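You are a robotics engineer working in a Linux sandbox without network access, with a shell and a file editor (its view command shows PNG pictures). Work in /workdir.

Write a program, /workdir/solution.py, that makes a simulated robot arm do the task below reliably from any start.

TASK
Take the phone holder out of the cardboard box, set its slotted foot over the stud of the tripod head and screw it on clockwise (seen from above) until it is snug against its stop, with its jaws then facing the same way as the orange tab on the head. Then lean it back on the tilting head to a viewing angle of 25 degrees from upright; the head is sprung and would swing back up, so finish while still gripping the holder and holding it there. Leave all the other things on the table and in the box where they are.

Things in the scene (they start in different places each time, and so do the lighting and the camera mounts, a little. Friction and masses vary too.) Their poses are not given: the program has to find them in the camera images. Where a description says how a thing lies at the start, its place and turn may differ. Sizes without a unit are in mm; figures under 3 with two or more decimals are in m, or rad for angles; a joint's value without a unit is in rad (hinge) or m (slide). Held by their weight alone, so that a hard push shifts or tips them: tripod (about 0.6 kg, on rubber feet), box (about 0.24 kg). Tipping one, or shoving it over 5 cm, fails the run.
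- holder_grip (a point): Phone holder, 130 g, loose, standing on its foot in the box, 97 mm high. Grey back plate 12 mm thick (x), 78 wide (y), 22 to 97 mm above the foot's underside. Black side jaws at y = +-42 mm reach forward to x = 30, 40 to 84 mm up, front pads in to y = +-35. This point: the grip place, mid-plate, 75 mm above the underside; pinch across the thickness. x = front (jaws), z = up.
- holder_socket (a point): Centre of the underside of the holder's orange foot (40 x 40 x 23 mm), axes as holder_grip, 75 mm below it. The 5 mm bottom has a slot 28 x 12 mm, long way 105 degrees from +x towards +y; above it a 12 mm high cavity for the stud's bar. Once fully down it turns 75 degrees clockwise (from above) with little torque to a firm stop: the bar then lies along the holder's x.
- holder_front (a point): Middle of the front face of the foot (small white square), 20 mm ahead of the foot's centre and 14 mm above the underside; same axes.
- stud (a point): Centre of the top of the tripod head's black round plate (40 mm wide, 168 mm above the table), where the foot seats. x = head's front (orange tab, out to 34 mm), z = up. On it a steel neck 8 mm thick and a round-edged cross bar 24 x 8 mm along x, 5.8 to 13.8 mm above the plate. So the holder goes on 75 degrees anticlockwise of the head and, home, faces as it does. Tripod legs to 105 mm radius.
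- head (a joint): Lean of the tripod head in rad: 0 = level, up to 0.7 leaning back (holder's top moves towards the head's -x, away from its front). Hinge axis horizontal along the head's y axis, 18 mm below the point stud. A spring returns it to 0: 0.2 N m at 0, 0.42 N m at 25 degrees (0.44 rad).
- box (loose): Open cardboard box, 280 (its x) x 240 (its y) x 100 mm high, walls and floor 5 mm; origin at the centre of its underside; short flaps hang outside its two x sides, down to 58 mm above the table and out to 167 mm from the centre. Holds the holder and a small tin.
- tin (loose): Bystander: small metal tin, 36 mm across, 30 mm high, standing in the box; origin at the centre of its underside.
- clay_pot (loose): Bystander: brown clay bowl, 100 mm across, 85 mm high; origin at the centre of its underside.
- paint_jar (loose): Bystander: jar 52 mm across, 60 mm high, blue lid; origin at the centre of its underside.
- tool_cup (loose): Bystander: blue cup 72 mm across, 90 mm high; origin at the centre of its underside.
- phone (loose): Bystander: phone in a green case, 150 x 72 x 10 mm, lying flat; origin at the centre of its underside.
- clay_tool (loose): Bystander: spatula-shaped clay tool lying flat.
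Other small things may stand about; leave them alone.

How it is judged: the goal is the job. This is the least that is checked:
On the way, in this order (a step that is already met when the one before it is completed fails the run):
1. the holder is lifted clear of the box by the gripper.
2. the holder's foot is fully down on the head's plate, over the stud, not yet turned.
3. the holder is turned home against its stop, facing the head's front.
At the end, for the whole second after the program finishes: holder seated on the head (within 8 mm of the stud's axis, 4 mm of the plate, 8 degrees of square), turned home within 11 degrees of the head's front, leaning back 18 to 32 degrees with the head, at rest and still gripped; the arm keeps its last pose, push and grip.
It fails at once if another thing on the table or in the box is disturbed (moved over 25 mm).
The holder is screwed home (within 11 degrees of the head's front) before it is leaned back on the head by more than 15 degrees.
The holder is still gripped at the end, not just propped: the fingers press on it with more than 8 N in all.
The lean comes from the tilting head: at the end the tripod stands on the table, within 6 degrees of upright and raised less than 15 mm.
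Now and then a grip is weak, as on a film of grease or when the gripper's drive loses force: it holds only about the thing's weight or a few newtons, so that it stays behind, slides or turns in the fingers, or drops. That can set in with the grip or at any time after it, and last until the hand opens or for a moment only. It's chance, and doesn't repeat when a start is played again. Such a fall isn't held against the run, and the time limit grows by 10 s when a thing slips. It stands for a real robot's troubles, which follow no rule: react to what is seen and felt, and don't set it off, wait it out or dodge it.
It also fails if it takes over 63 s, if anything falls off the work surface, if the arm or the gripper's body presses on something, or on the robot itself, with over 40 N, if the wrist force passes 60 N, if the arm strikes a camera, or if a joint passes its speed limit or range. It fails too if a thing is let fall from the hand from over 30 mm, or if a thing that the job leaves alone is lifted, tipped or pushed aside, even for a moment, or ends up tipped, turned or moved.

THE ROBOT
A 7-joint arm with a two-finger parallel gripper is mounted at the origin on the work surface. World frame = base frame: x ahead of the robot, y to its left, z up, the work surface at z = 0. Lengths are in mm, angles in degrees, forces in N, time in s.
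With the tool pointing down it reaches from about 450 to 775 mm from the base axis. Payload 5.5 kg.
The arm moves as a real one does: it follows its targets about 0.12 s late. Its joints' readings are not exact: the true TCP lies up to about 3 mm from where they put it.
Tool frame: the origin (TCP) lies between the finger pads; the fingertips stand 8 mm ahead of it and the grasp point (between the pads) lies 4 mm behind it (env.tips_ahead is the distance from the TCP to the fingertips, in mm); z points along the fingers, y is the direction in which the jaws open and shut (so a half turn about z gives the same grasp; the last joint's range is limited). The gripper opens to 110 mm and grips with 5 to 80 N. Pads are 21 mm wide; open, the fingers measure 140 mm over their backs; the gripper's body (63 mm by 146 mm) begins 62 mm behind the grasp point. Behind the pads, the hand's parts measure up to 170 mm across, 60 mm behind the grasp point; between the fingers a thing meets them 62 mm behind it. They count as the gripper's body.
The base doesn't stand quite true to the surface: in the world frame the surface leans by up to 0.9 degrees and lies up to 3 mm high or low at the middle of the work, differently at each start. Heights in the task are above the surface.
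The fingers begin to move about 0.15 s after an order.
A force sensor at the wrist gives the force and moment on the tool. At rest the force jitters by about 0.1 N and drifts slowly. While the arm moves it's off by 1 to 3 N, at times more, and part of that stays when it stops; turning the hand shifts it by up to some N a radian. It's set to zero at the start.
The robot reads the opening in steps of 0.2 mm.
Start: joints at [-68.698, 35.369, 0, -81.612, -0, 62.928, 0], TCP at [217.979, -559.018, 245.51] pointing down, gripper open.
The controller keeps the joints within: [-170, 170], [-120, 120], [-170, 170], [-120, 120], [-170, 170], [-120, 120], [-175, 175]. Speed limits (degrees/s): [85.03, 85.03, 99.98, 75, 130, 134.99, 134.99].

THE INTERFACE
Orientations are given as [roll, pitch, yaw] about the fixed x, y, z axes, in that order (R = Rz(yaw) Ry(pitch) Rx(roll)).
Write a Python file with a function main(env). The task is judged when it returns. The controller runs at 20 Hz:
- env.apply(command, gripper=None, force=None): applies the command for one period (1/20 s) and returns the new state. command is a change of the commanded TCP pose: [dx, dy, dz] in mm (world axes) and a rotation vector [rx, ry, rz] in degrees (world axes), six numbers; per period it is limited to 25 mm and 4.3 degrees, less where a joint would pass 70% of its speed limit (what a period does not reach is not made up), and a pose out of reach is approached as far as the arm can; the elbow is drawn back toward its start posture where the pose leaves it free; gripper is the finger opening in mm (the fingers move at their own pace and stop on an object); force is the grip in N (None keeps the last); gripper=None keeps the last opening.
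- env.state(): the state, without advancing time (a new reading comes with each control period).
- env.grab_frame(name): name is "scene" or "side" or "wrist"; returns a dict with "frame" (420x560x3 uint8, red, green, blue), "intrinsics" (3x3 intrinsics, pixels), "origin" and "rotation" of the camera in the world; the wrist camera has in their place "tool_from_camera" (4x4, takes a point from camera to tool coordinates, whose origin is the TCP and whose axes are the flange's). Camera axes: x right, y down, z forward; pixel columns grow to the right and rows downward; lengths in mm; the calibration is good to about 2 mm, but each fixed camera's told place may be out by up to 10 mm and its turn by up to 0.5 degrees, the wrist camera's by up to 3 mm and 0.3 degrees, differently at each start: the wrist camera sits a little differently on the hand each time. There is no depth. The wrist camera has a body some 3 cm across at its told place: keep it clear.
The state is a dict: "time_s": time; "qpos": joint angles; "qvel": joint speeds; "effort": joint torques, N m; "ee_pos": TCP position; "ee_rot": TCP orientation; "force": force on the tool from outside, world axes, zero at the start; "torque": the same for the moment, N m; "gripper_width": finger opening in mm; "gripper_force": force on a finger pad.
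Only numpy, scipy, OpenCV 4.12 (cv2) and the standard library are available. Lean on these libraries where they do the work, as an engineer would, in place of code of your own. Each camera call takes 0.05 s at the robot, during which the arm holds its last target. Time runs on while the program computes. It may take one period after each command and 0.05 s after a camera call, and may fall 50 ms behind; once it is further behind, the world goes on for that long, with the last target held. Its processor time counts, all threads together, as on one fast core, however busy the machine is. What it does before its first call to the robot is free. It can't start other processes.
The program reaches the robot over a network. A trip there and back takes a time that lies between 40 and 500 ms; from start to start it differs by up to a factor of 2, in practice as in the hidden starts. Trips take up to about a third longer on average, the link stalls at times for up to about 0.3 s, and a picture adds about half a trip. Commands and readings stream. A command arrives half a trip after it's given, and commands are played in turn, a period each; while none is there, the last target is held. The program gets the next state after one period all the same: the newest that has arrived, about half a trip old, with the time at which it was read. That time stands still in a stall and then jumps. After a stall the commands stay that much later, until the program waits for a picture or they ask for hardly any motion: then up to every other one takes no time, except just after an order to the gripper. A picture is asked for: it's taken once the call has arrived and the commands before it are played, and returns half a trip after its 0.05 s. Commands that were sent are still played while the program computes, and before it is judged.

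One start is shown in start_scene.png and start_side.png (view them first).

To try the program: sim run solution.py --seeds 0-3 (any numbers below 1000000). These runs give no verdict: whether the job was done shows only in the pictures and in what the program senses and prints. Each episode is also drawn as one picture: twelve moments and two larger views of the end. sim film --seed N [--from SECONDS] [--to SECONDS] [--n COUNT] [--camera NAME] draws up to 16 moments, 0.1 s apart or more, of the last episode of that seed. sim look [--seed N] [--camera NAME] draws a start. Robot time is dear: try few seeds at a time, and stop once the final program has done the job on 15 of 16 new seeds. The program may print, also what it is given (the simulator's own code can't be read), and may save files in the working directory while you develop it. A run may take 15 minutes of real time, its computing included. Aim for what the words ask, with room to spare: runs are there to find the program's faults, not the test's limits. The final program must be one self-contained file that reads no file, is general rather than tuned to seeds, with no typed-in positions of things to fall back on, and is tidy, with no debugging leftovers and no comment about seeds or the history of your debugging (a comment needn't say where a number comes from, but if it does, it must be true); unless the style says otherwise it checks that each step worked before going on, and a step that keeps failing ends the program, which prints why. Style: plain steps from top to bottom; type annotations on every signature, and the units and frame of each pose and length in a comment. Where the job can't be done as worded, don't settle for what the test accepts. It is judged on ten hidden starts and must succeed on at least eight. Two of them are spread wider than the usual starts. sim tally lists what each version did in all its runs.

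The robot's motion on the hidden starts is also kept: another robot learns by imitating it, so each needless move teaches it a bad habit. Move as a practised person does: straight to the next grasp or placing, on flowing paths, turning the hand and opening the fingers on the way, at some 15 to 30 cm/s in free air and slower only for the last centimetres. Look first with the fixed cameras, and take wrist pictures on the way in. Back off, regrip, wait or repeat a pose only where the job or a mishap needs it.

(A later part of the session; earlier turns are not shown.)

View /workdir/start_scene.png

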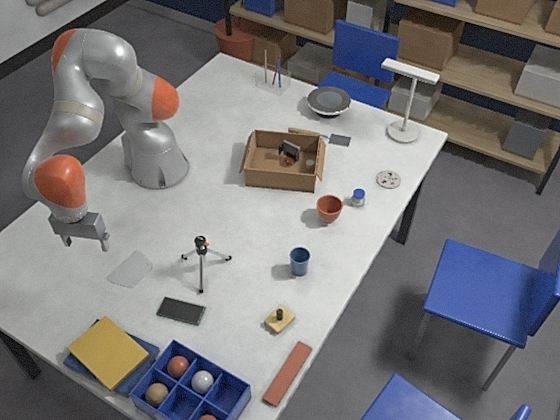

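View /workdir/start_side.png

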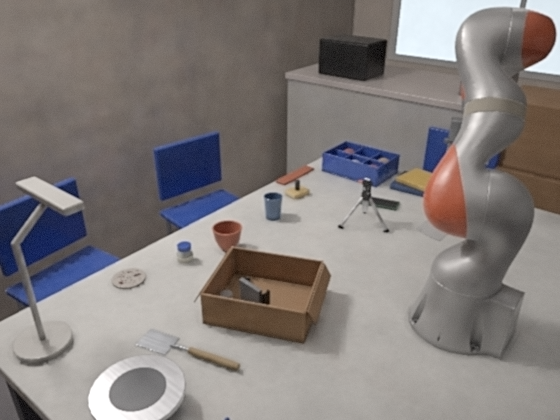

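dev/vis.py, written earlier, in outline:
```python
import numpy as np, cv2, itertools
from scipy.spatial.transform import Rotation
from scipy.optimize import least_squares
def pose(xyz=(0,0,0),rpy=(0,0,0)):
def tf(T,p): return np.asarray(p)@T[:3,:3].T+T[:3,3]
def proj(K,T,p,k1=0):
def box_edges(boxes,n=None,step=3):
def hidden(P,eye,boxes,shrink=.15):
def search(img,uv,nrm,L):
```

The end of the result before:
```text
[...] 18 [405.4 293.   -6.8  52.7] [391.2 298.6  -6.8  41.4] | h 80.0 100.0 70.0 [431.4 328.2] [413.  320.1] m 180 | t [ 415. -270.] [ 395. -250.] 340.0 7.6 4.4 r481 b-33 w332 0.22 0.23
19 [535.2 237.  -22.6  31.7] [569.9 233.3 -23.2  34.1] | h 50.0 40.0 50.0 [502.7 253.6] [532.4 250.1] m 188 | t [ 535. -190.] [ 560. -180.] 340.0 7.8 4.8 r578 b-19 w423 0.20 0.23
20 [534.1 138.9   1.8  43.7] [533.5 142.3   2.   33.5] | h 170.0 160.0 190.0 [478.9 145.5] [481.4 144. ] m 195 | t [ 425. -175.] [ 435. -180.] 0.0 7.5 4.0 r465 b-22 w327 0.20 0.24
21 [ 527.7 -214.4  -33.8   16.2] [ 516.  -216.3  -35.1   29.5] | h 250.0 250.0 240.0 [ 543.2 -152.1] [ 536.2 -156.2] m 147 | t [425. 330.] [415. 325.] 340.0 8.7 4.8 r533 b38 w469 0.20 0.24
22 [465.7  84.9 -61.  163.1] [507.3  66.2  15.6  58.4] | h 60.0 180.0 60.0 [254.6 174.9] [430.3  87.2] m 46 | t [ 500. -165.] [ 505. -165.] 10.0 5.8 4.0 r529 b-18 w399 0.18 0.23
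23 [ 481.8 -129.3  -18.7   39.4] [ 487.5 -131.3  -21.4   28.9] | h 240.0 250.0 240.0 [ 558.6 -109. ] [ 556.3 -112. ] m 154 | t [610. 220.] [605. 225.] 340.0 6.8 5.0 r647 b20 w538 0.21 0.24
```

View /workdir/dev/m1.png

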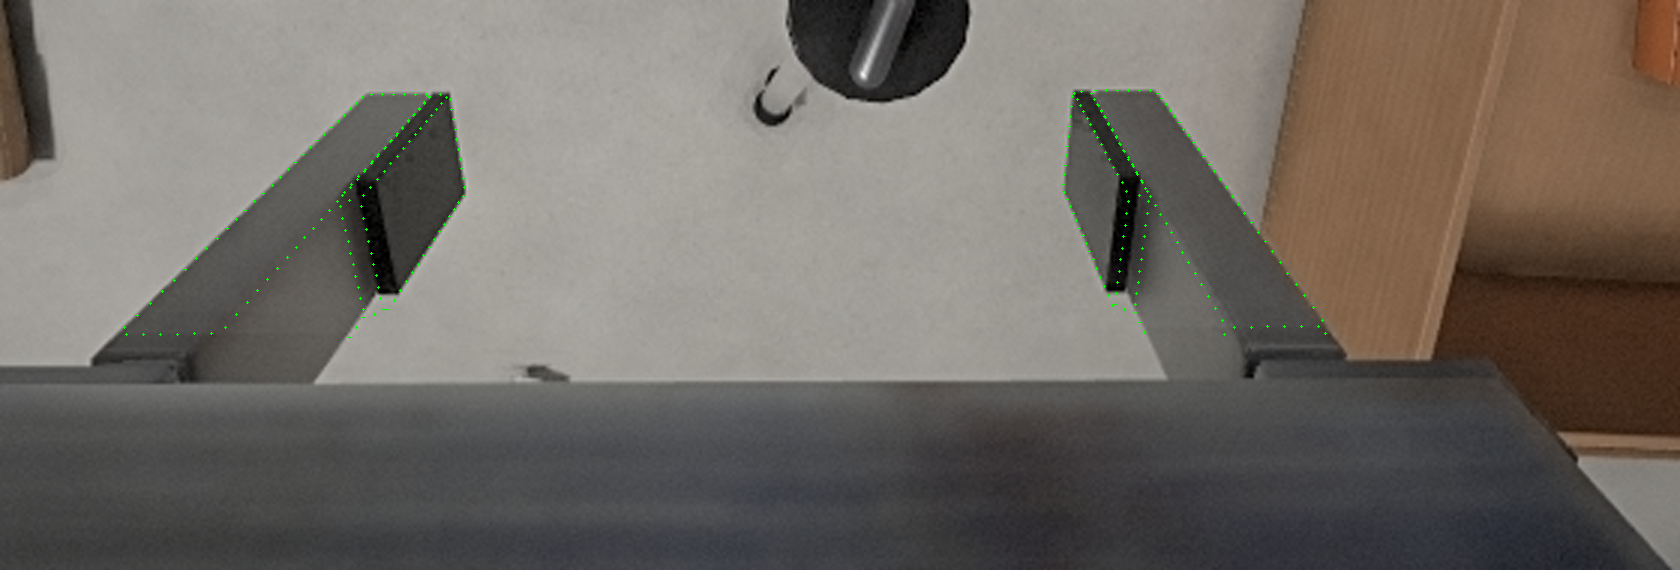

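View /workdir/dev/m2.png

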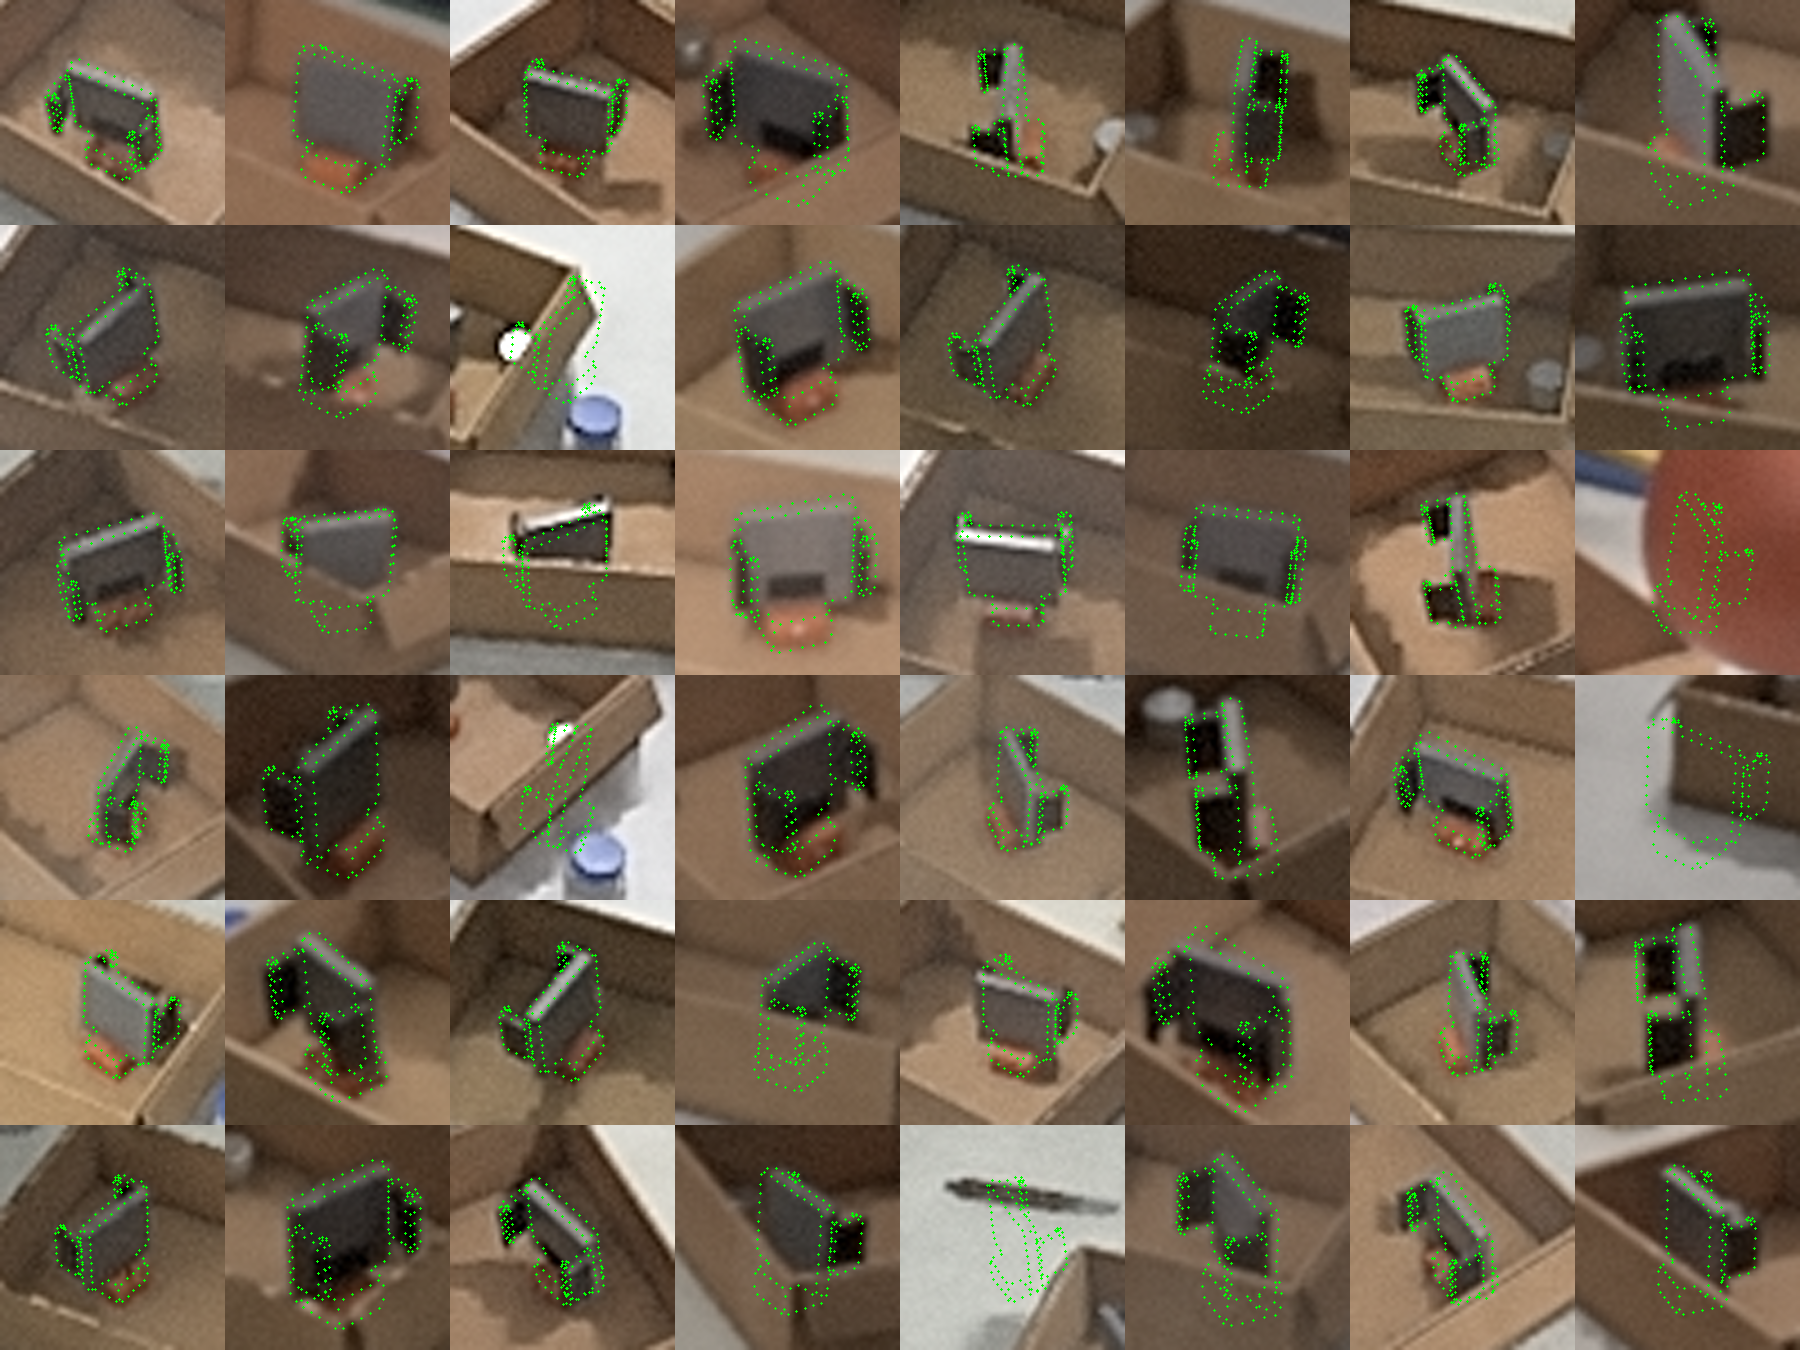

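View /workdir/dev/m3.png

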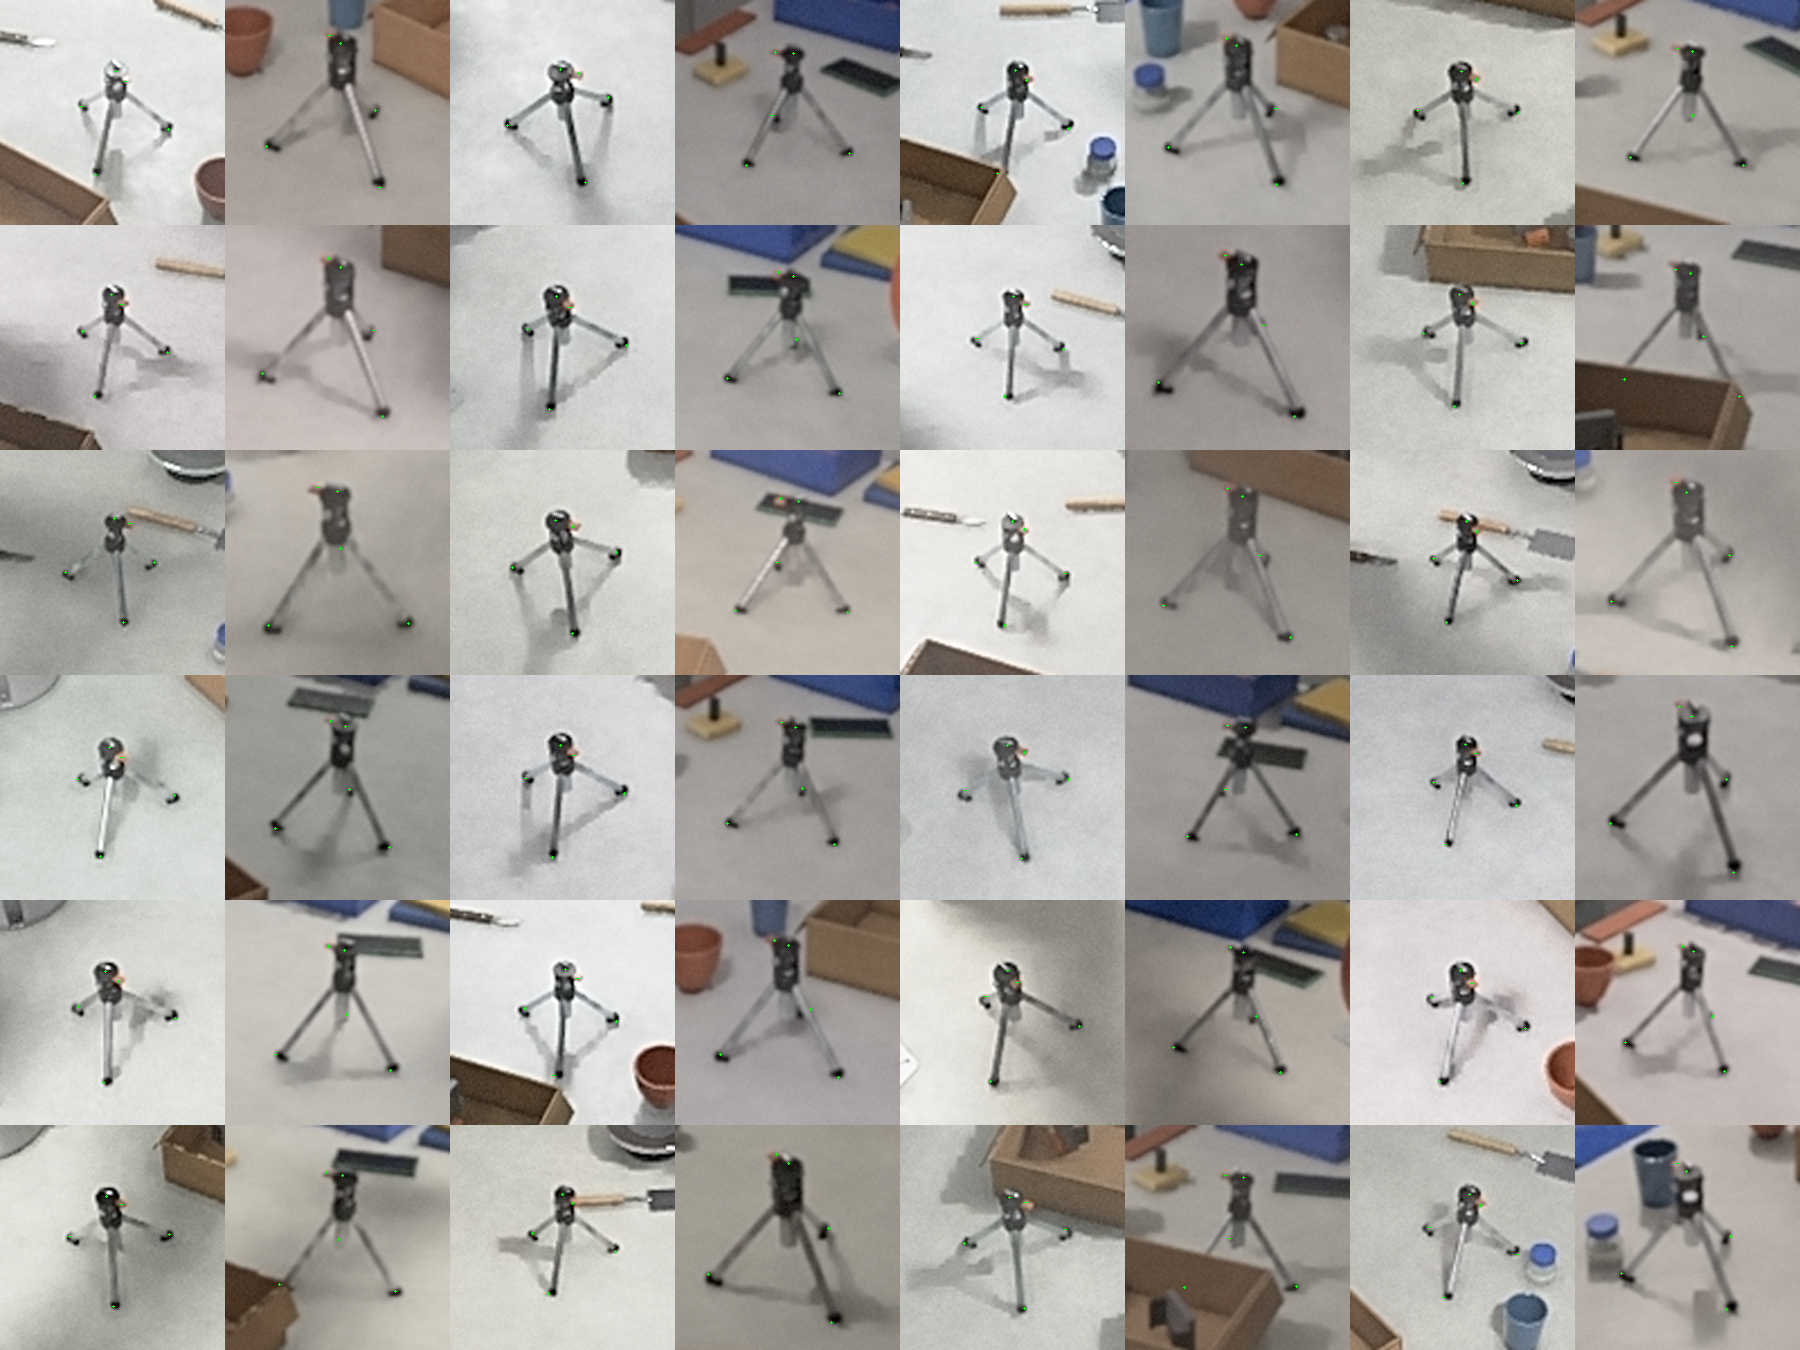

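```bash
cd /workdir; OMP_NUM_THREADS=1 python3 dev/coarse.py > dev/c.txt; cat > dev/reach.py <<'E'
import sys,re;sys.path.insert(0,'dev')
from vis import *
def q4(T):
    w=T[:3,3]-275.5*T[:3,2]-[0,0,360];return np.degrees(np.arccos(np.clip((w@w-420**2-400**2)/(2*420*400),-1,1)))
def G(b,z=75): return pose([0,0,z],[b,0,0])@pose(rpy=[180,0,90])@pose([0,0,4])
for l in open('dev/c.txt'):
    seed=l.split()[0];h=re.search(r'\| h (\S+) \S+ \S+ \[(.*?)\] \[(.*?)\]',l);t=re.search(r'\| t \[(.*?)\] \[(.*?)\] (\S+)',l)
    f=lambda s:np.array(s.split(),float)
    hp=f(h[3]) if seed in('5','13','22') else f(h[2]);H=pose([*hp,5],[0,0,float(h[1])]);T=pose([*(f(t[1])+f(t[2]))/2,168],[0,0,float(t[3])])
    Ln=T@pose([0,0,-18],[0,-25,0])@pose([0,0,18])
    bs=sorted(range(-60,61,2),key=abs);b=next((b for b in bs if q4(Ln@G(b))<117),None)
    print(seed,'q4 lean b0 %.0f'%q4(Ln@G(0)),'beta',b,'pick %.0f (b0 %.0f) ins %.0f home %.0f'%(q4(H@G(b)),q4(H@G(0)),q4(T@pose(rpy=[0,0,75])@G(b)),q4(T@G(b))),'q7pick %.0f'%((90+np.degrees(np.arctan2(hp[1],hp[0]))-float(h[1])+180)%360-180))
E
python3 dev/reach.py
```

```text
0 q4 lean b0 116 beta 0 pick 108 (b0 108) ins 96 home 96 q7pick 158
1 q4 lean b0 104 beta 0 pick 89 (b0 89) ins 83 home 83 q7pick 17
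2 q4 lean b0 107 beta 0 pick 100 (b0 100) ins 87 home 87 q7pick -133
3 q4 lean b0 121 beta 14 pick 111 (b0 107) ins 83 home 92 q7pick -114
4 q4 lean b0 122 beta -8 pick 117 (b0 119) ins 108 home 101 q7pick -107
5 q4 lean b0 128 beta 24 pick 61 (b0 76) ins 86 home 97 q7pick -61
6 q4 lean b0 120 beta -6 pick 98 (b0 101) ins 107 home 101 q7pick -118
7 q4 lean b0 131 beta -56 pick 135 (b0 108) ins 143 home 101 q7pick -22
8 q4 lean b0 116 beta 0 pick 70 (b0 70) ins 90 home 90 q7pick 106
9 q4 lean b0 120 beta 6 pick 93 (b0 97) ins 96 home 97 q7pick -42
10 q4 lean b0 125 beta -14 pick 104 (b0 96) ins 112 home 98 q7pick -45
11 q4 lean b0 109 beta 0 pick 116 (b0 116) ins 95 home 95 q7pick -168
12 q4 lean b0 135 beta 48 pick 91 (b0 91) ins 76 home 100 q7pick 103
13 q4 lean b0 119 beta 12 pick 66 (b0 70) ins 81 home 90 q7pick -76
14 q4 lean b0 118 beta 2 pick 78 (b0 79) ins 98 home 99 q7pick 69
15 q4 lean b0 117 beta -2 pick 103 (b0 105) ins 105 home 103 q7pick 150
16 q4 lean b0 133 beta 40 pick 0 (b0 61) ins 80 home 99 q7pick 42
17 q4 lean b0 121 beta -12 pick 100 (b0 104) ins 104 home 92 q7pick -113
18 q4 lean b0 129 beta 34 pick 74 (b0 97) ins 77 home 96 q7pick 47
19 q4 lean b0 115 beta 0 pick 93 (b0 93) ins 86 home 86 q7pick 67
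20 q4 lean b0 130 beta 28 pick 92 (b0 105) ins 85 home 97 q7pick -63
21 q4 lean b0 108 beta 0 pick 93 (b0 93) ins 95 home 95 q7pick -176
22 q4 lean b0 119 beta 4 pick 113 (b0 115) ins 92 home 94 q7pick 41
23 q4 lean b0 95 beta 0 pick 92 (b0 92) ins 72 home 72 q7pick -161
```

```bash
cd /workdir; cat > dev/fit3.py <<'E'
import sys;sys.path.insert(0,'dev')
from vis import *
import pickle
np.set_printoptions(suppress=True,precision=2)
o=pickle.load(open('dev/survey0.pkl','rb'));X=np.load('dev/x.npy')
K=np.array(o[0][0]['intrinsics']);TC=np.array(o[0][0]['tool_from_camera'])@pose(X[12:15],X[15:18])
W=[pose(s['ee_pos'],s['ee_rot'])@TC for f,s in o]
I=[cv2.GaussianBlur(f['frame'].astype(np.float32),(0,0),.6) for f,s in o]
def model(d,eye):
    R,th,tx,ty,t0,t1,bl,br=d; a=np.radians(np.arange(0,360,5.));c=np.c_[np.cos(a),np.sin(a),0*a];t=np.c_[-np.sin(a),np.cos(a),0*a]
    tab=[[(20,tx),(-ty,ty),(t0,t1)]];P,D=box_edges(tab,[[7,6,2]])
    e=eye-[0,0,9.8];e/=np.linalg.norm(e);u=np.array([1,0,0])-e*e[0];u/=np.linalg.norm(u);v=np.cross(e,u)
    b=np.radians(np.arange(7.5,360,15));n=np.outer(np.cos(b),u)+np.outer(np.sin(b),v);caps=n*br+np.outer(np.sign(np.cos(b)),[bl,0,0]);
    s=np.linspace(-bl,bl,8);sides=np.vstack([np.outer(s,[1,0,0])+k*br*v for k in(-1,1)])
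    PP=np.vstack([c*R,c*R-[0,0,th],P,caps+[0,0,9.8],sides+[0,0,9.8]]);DD=np.vstack([t,t,D,np.cross(e,n),np.tile([1,0,0],(16,1))])
    vis=np.r_[np.ones(72,bool),(c@eye>22)&(abs(c[:,1])+(c[:,0]<0)>.35),~hidden(P,eye,tab+[[(-19,19),(-7,7),(-7,0)]])&(P[:,0]>20.5),np.ones(40,bool)]
    return PP,DD,vis
d0=np.array([19.7,7,34,6,-6.5,-1.5,8,4]);x=np.r_[X[6:12],d0];x[3:5]=0
geo=lambda x,i:np.linalg.inv(W[i])@pose(x[:3],x[3:6])
for L in(2.5,2,2,1.5,1.5):
    obs=[]
    for i in range(8,15):
        T=geo(x,i);e=np.linalg.inv(T)[:3,3];P,D,v=model(x[6:],e)
        uv=proj(K,T,P[v]);t=proj(K,T,P[v]+D[v])-uv;t/=np.linalg.norm(t,axis=1)[:,None];n=t[:,::-1]*[1,-1]
        s,g=search(I[i],uv,n,L);obs.append((i,e,v,uv+n*s[:,None],n,np.clip(g/25,0,1),uv))
    r=least_squares(lambda x:np.concatenate([((proj(K,geo(x,i),model(x[6:],e)[0][v])-q)*n).sum(1)*w for i,e,v,q,n,w,_ in obs]+[x[3:5]]),x,loss='cauchy',f_scale=L/4);x=r.x;print(x,np.median(abs(r.fun)))
ims=[]
for i,e,v,q,n,w,uv in obs[1:]:
    c=uv.mean(0).astype(int);h=50
    im=cv2.resize(o[i][0]['frame'][c[1]-h:c[1]+h,c[0]-h:c[0]+h,::-1],(600,600),interpolation=cv2.INTER_CUBIC);draw(im,uv,(0,255,0),c,h,300/h);ims.append(im)
cv2.imwrite('dev/m1.png',np.vstack([np.hstack(ims[i:i+3]) for i in (0,3)]))
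E
python3 dev/fit3.py
cat > dev/probe.py <<'E'
import numpy as np, pickle
def main(env):
    log=[]
    def run(c,n,name,g=None):
        for i in range(n): s=env.apply(c,gripper=g); log.append((c,s))
        for i in range(10): s=env.apply([0]*6); log.append(([0]*6,s))
        print(name,np.round(s['ee_pos'],1),np.round(s['ee_rot'],1),np.round(s['qpos'],1),s['gripper_width'],s['time_s'])
    run([3,3,2,0,0,3.5],47,'yaw+164',40)
    print([(round(s['time_s'],2),round(s['gripper_width'],1)) for c,s in log[:30:2]])
    for k in range(4): run([0,0,0,0,0,2],5,'yaw+10')
    run([0]*6,30,'wait')
    run([0,0,0,0,0,-3.5],50,'back')
    for k in range(3): run([-4,5,0,0,0,0],14 if k==0 else 8,'in')
    pickle.dump(log,open('/workdir/dev/probe.pkl','wb'))
E
sim run dev/probe.py --seeds 0
```

View /workdir/dev/m1.png

```text
[515.31 151.59 171.86   0.15   0.   -19.77  19.66   7.1   33.92   6.
  -5.48  -1.89   7.9    3.79] 0.3358178449840435
[515.3  151.59 171.86   0.23  -0.04 -19.74  19.66   6.99  33.96   6.
  -5.33  -1.71   7.91   3.8 ] 0.3179293588886136
[515.31 151.59 171.87   0.25  -0.05 -19.72  19.65   7.01  33.96   6.
  -5.34  -1.77   7.9    3.81] 0.32290171462465966
[515.31 151.61 171.91   0.26  -0.14 -19.75  19.65   6.97  33.99   6.01
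  -5.28  -1.77   7.91   3.86] 0.2832307541342062
[515.32 151.61 171.95   0.27  -0.16 -19.76  19.64   6.98  33.99   6.01
  -5.3   -1.84   7.88   3.88] 0.27823066921101136
seed 0: ran (15.25 s)
  peaks (forces smoothed over 0.04 s; joint_speed as a share of its limit): {'wrist_N': 2.12, 'joint_speed': 0.61}
  printed:
    yaw+164 [ 359.  -418.   339.5] [-1.80e+02  1.00e-01 -8.42e+01] [ -66.2   25.7   23.6  -84.4  -10.5   72.1 -137.2] 39.93 2.7917
    [(0.0, 110.6), (0.08, 110.6), (0.17, 110.6), (0.27, 103.6), (0.39, 58.3), (0.47, 43.1), (0.59, 40.2), (0.68, 39.9), (0.78, 39.9), (0.88, 39.9), (0.98, 39.9), (1.08, 39.9), (1.19, 39.9), (1.29, 39.9), (1.38, 39.9)]
    yaw+10 [ 359.  -418.   339.5] [ 1.80e+02  1.00e-01 -7.42e+01] [ -63.5   25.3   19.8  -84.4   -8.7   71.9 -148.5] 39.93 3.5333
    yaw+10 [ 359.  -418.   339.5] [ 1.80e+02  1.00e-01 -6.42e+01] [ -61.6   25.    17.   -84.4   -7.5   71.8 -159.5] 39.93 4.2833
    yaw+10 [ 359.  -418.   339.5] [-1.80e+02  1.00e-01 -5.42e+01] [ -61.7   25.    17.3  -84.4   -7.6   71.8 -169.4] 39.93 5.0417
    yaw+10 [ 358.9 -418.   339.3] [ 1.80e+02  1.00e-01 -4.51e+01] [ -70.    26.6   29.2  -84.4  -13.3   72.6 -174.3] 39.93 5.7917
    wait [ 359.  -417.9  339.3] [ 1.80e+02  1.00e-01 -4.51e+01] [ -70.    26.6   29.3  -84.4  -13.3   72.6 -174.3] 39.93 7.775
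    back [ 359.  -417.9  339.3] [1.8e+02 1.0e-01 1.4e+02] [-43.6  24.3  -7.9 -84.6   3.4  71.2 -12. ] 39.93 10.775
    in [ 303.  -348.   339.3] [1.800e+02 1.000e-01 1.399e+02] [ -44.5   12.7   -5.2 -100.1    1.3   67.1  -10. ] 39.93 11.9667
    in [ 271.  -308.   339.3] [1.800e+02 1.000e-01 1.399e+02] [ -45.1    6.1   -3.8 -108.     0.5   65.9   -9.1] 39.93 12.8833
    in [ 239.  -268.   339.3] [1.800e+02 1.000e-01 1.399e+02] [ -45.2   -0.8   -3.1 -115.2   -0.    65.5   -8.2] 39.93 13.7917
seed 0 drawn, picture: /workdir/pics/film_30_0.png
1 run
```

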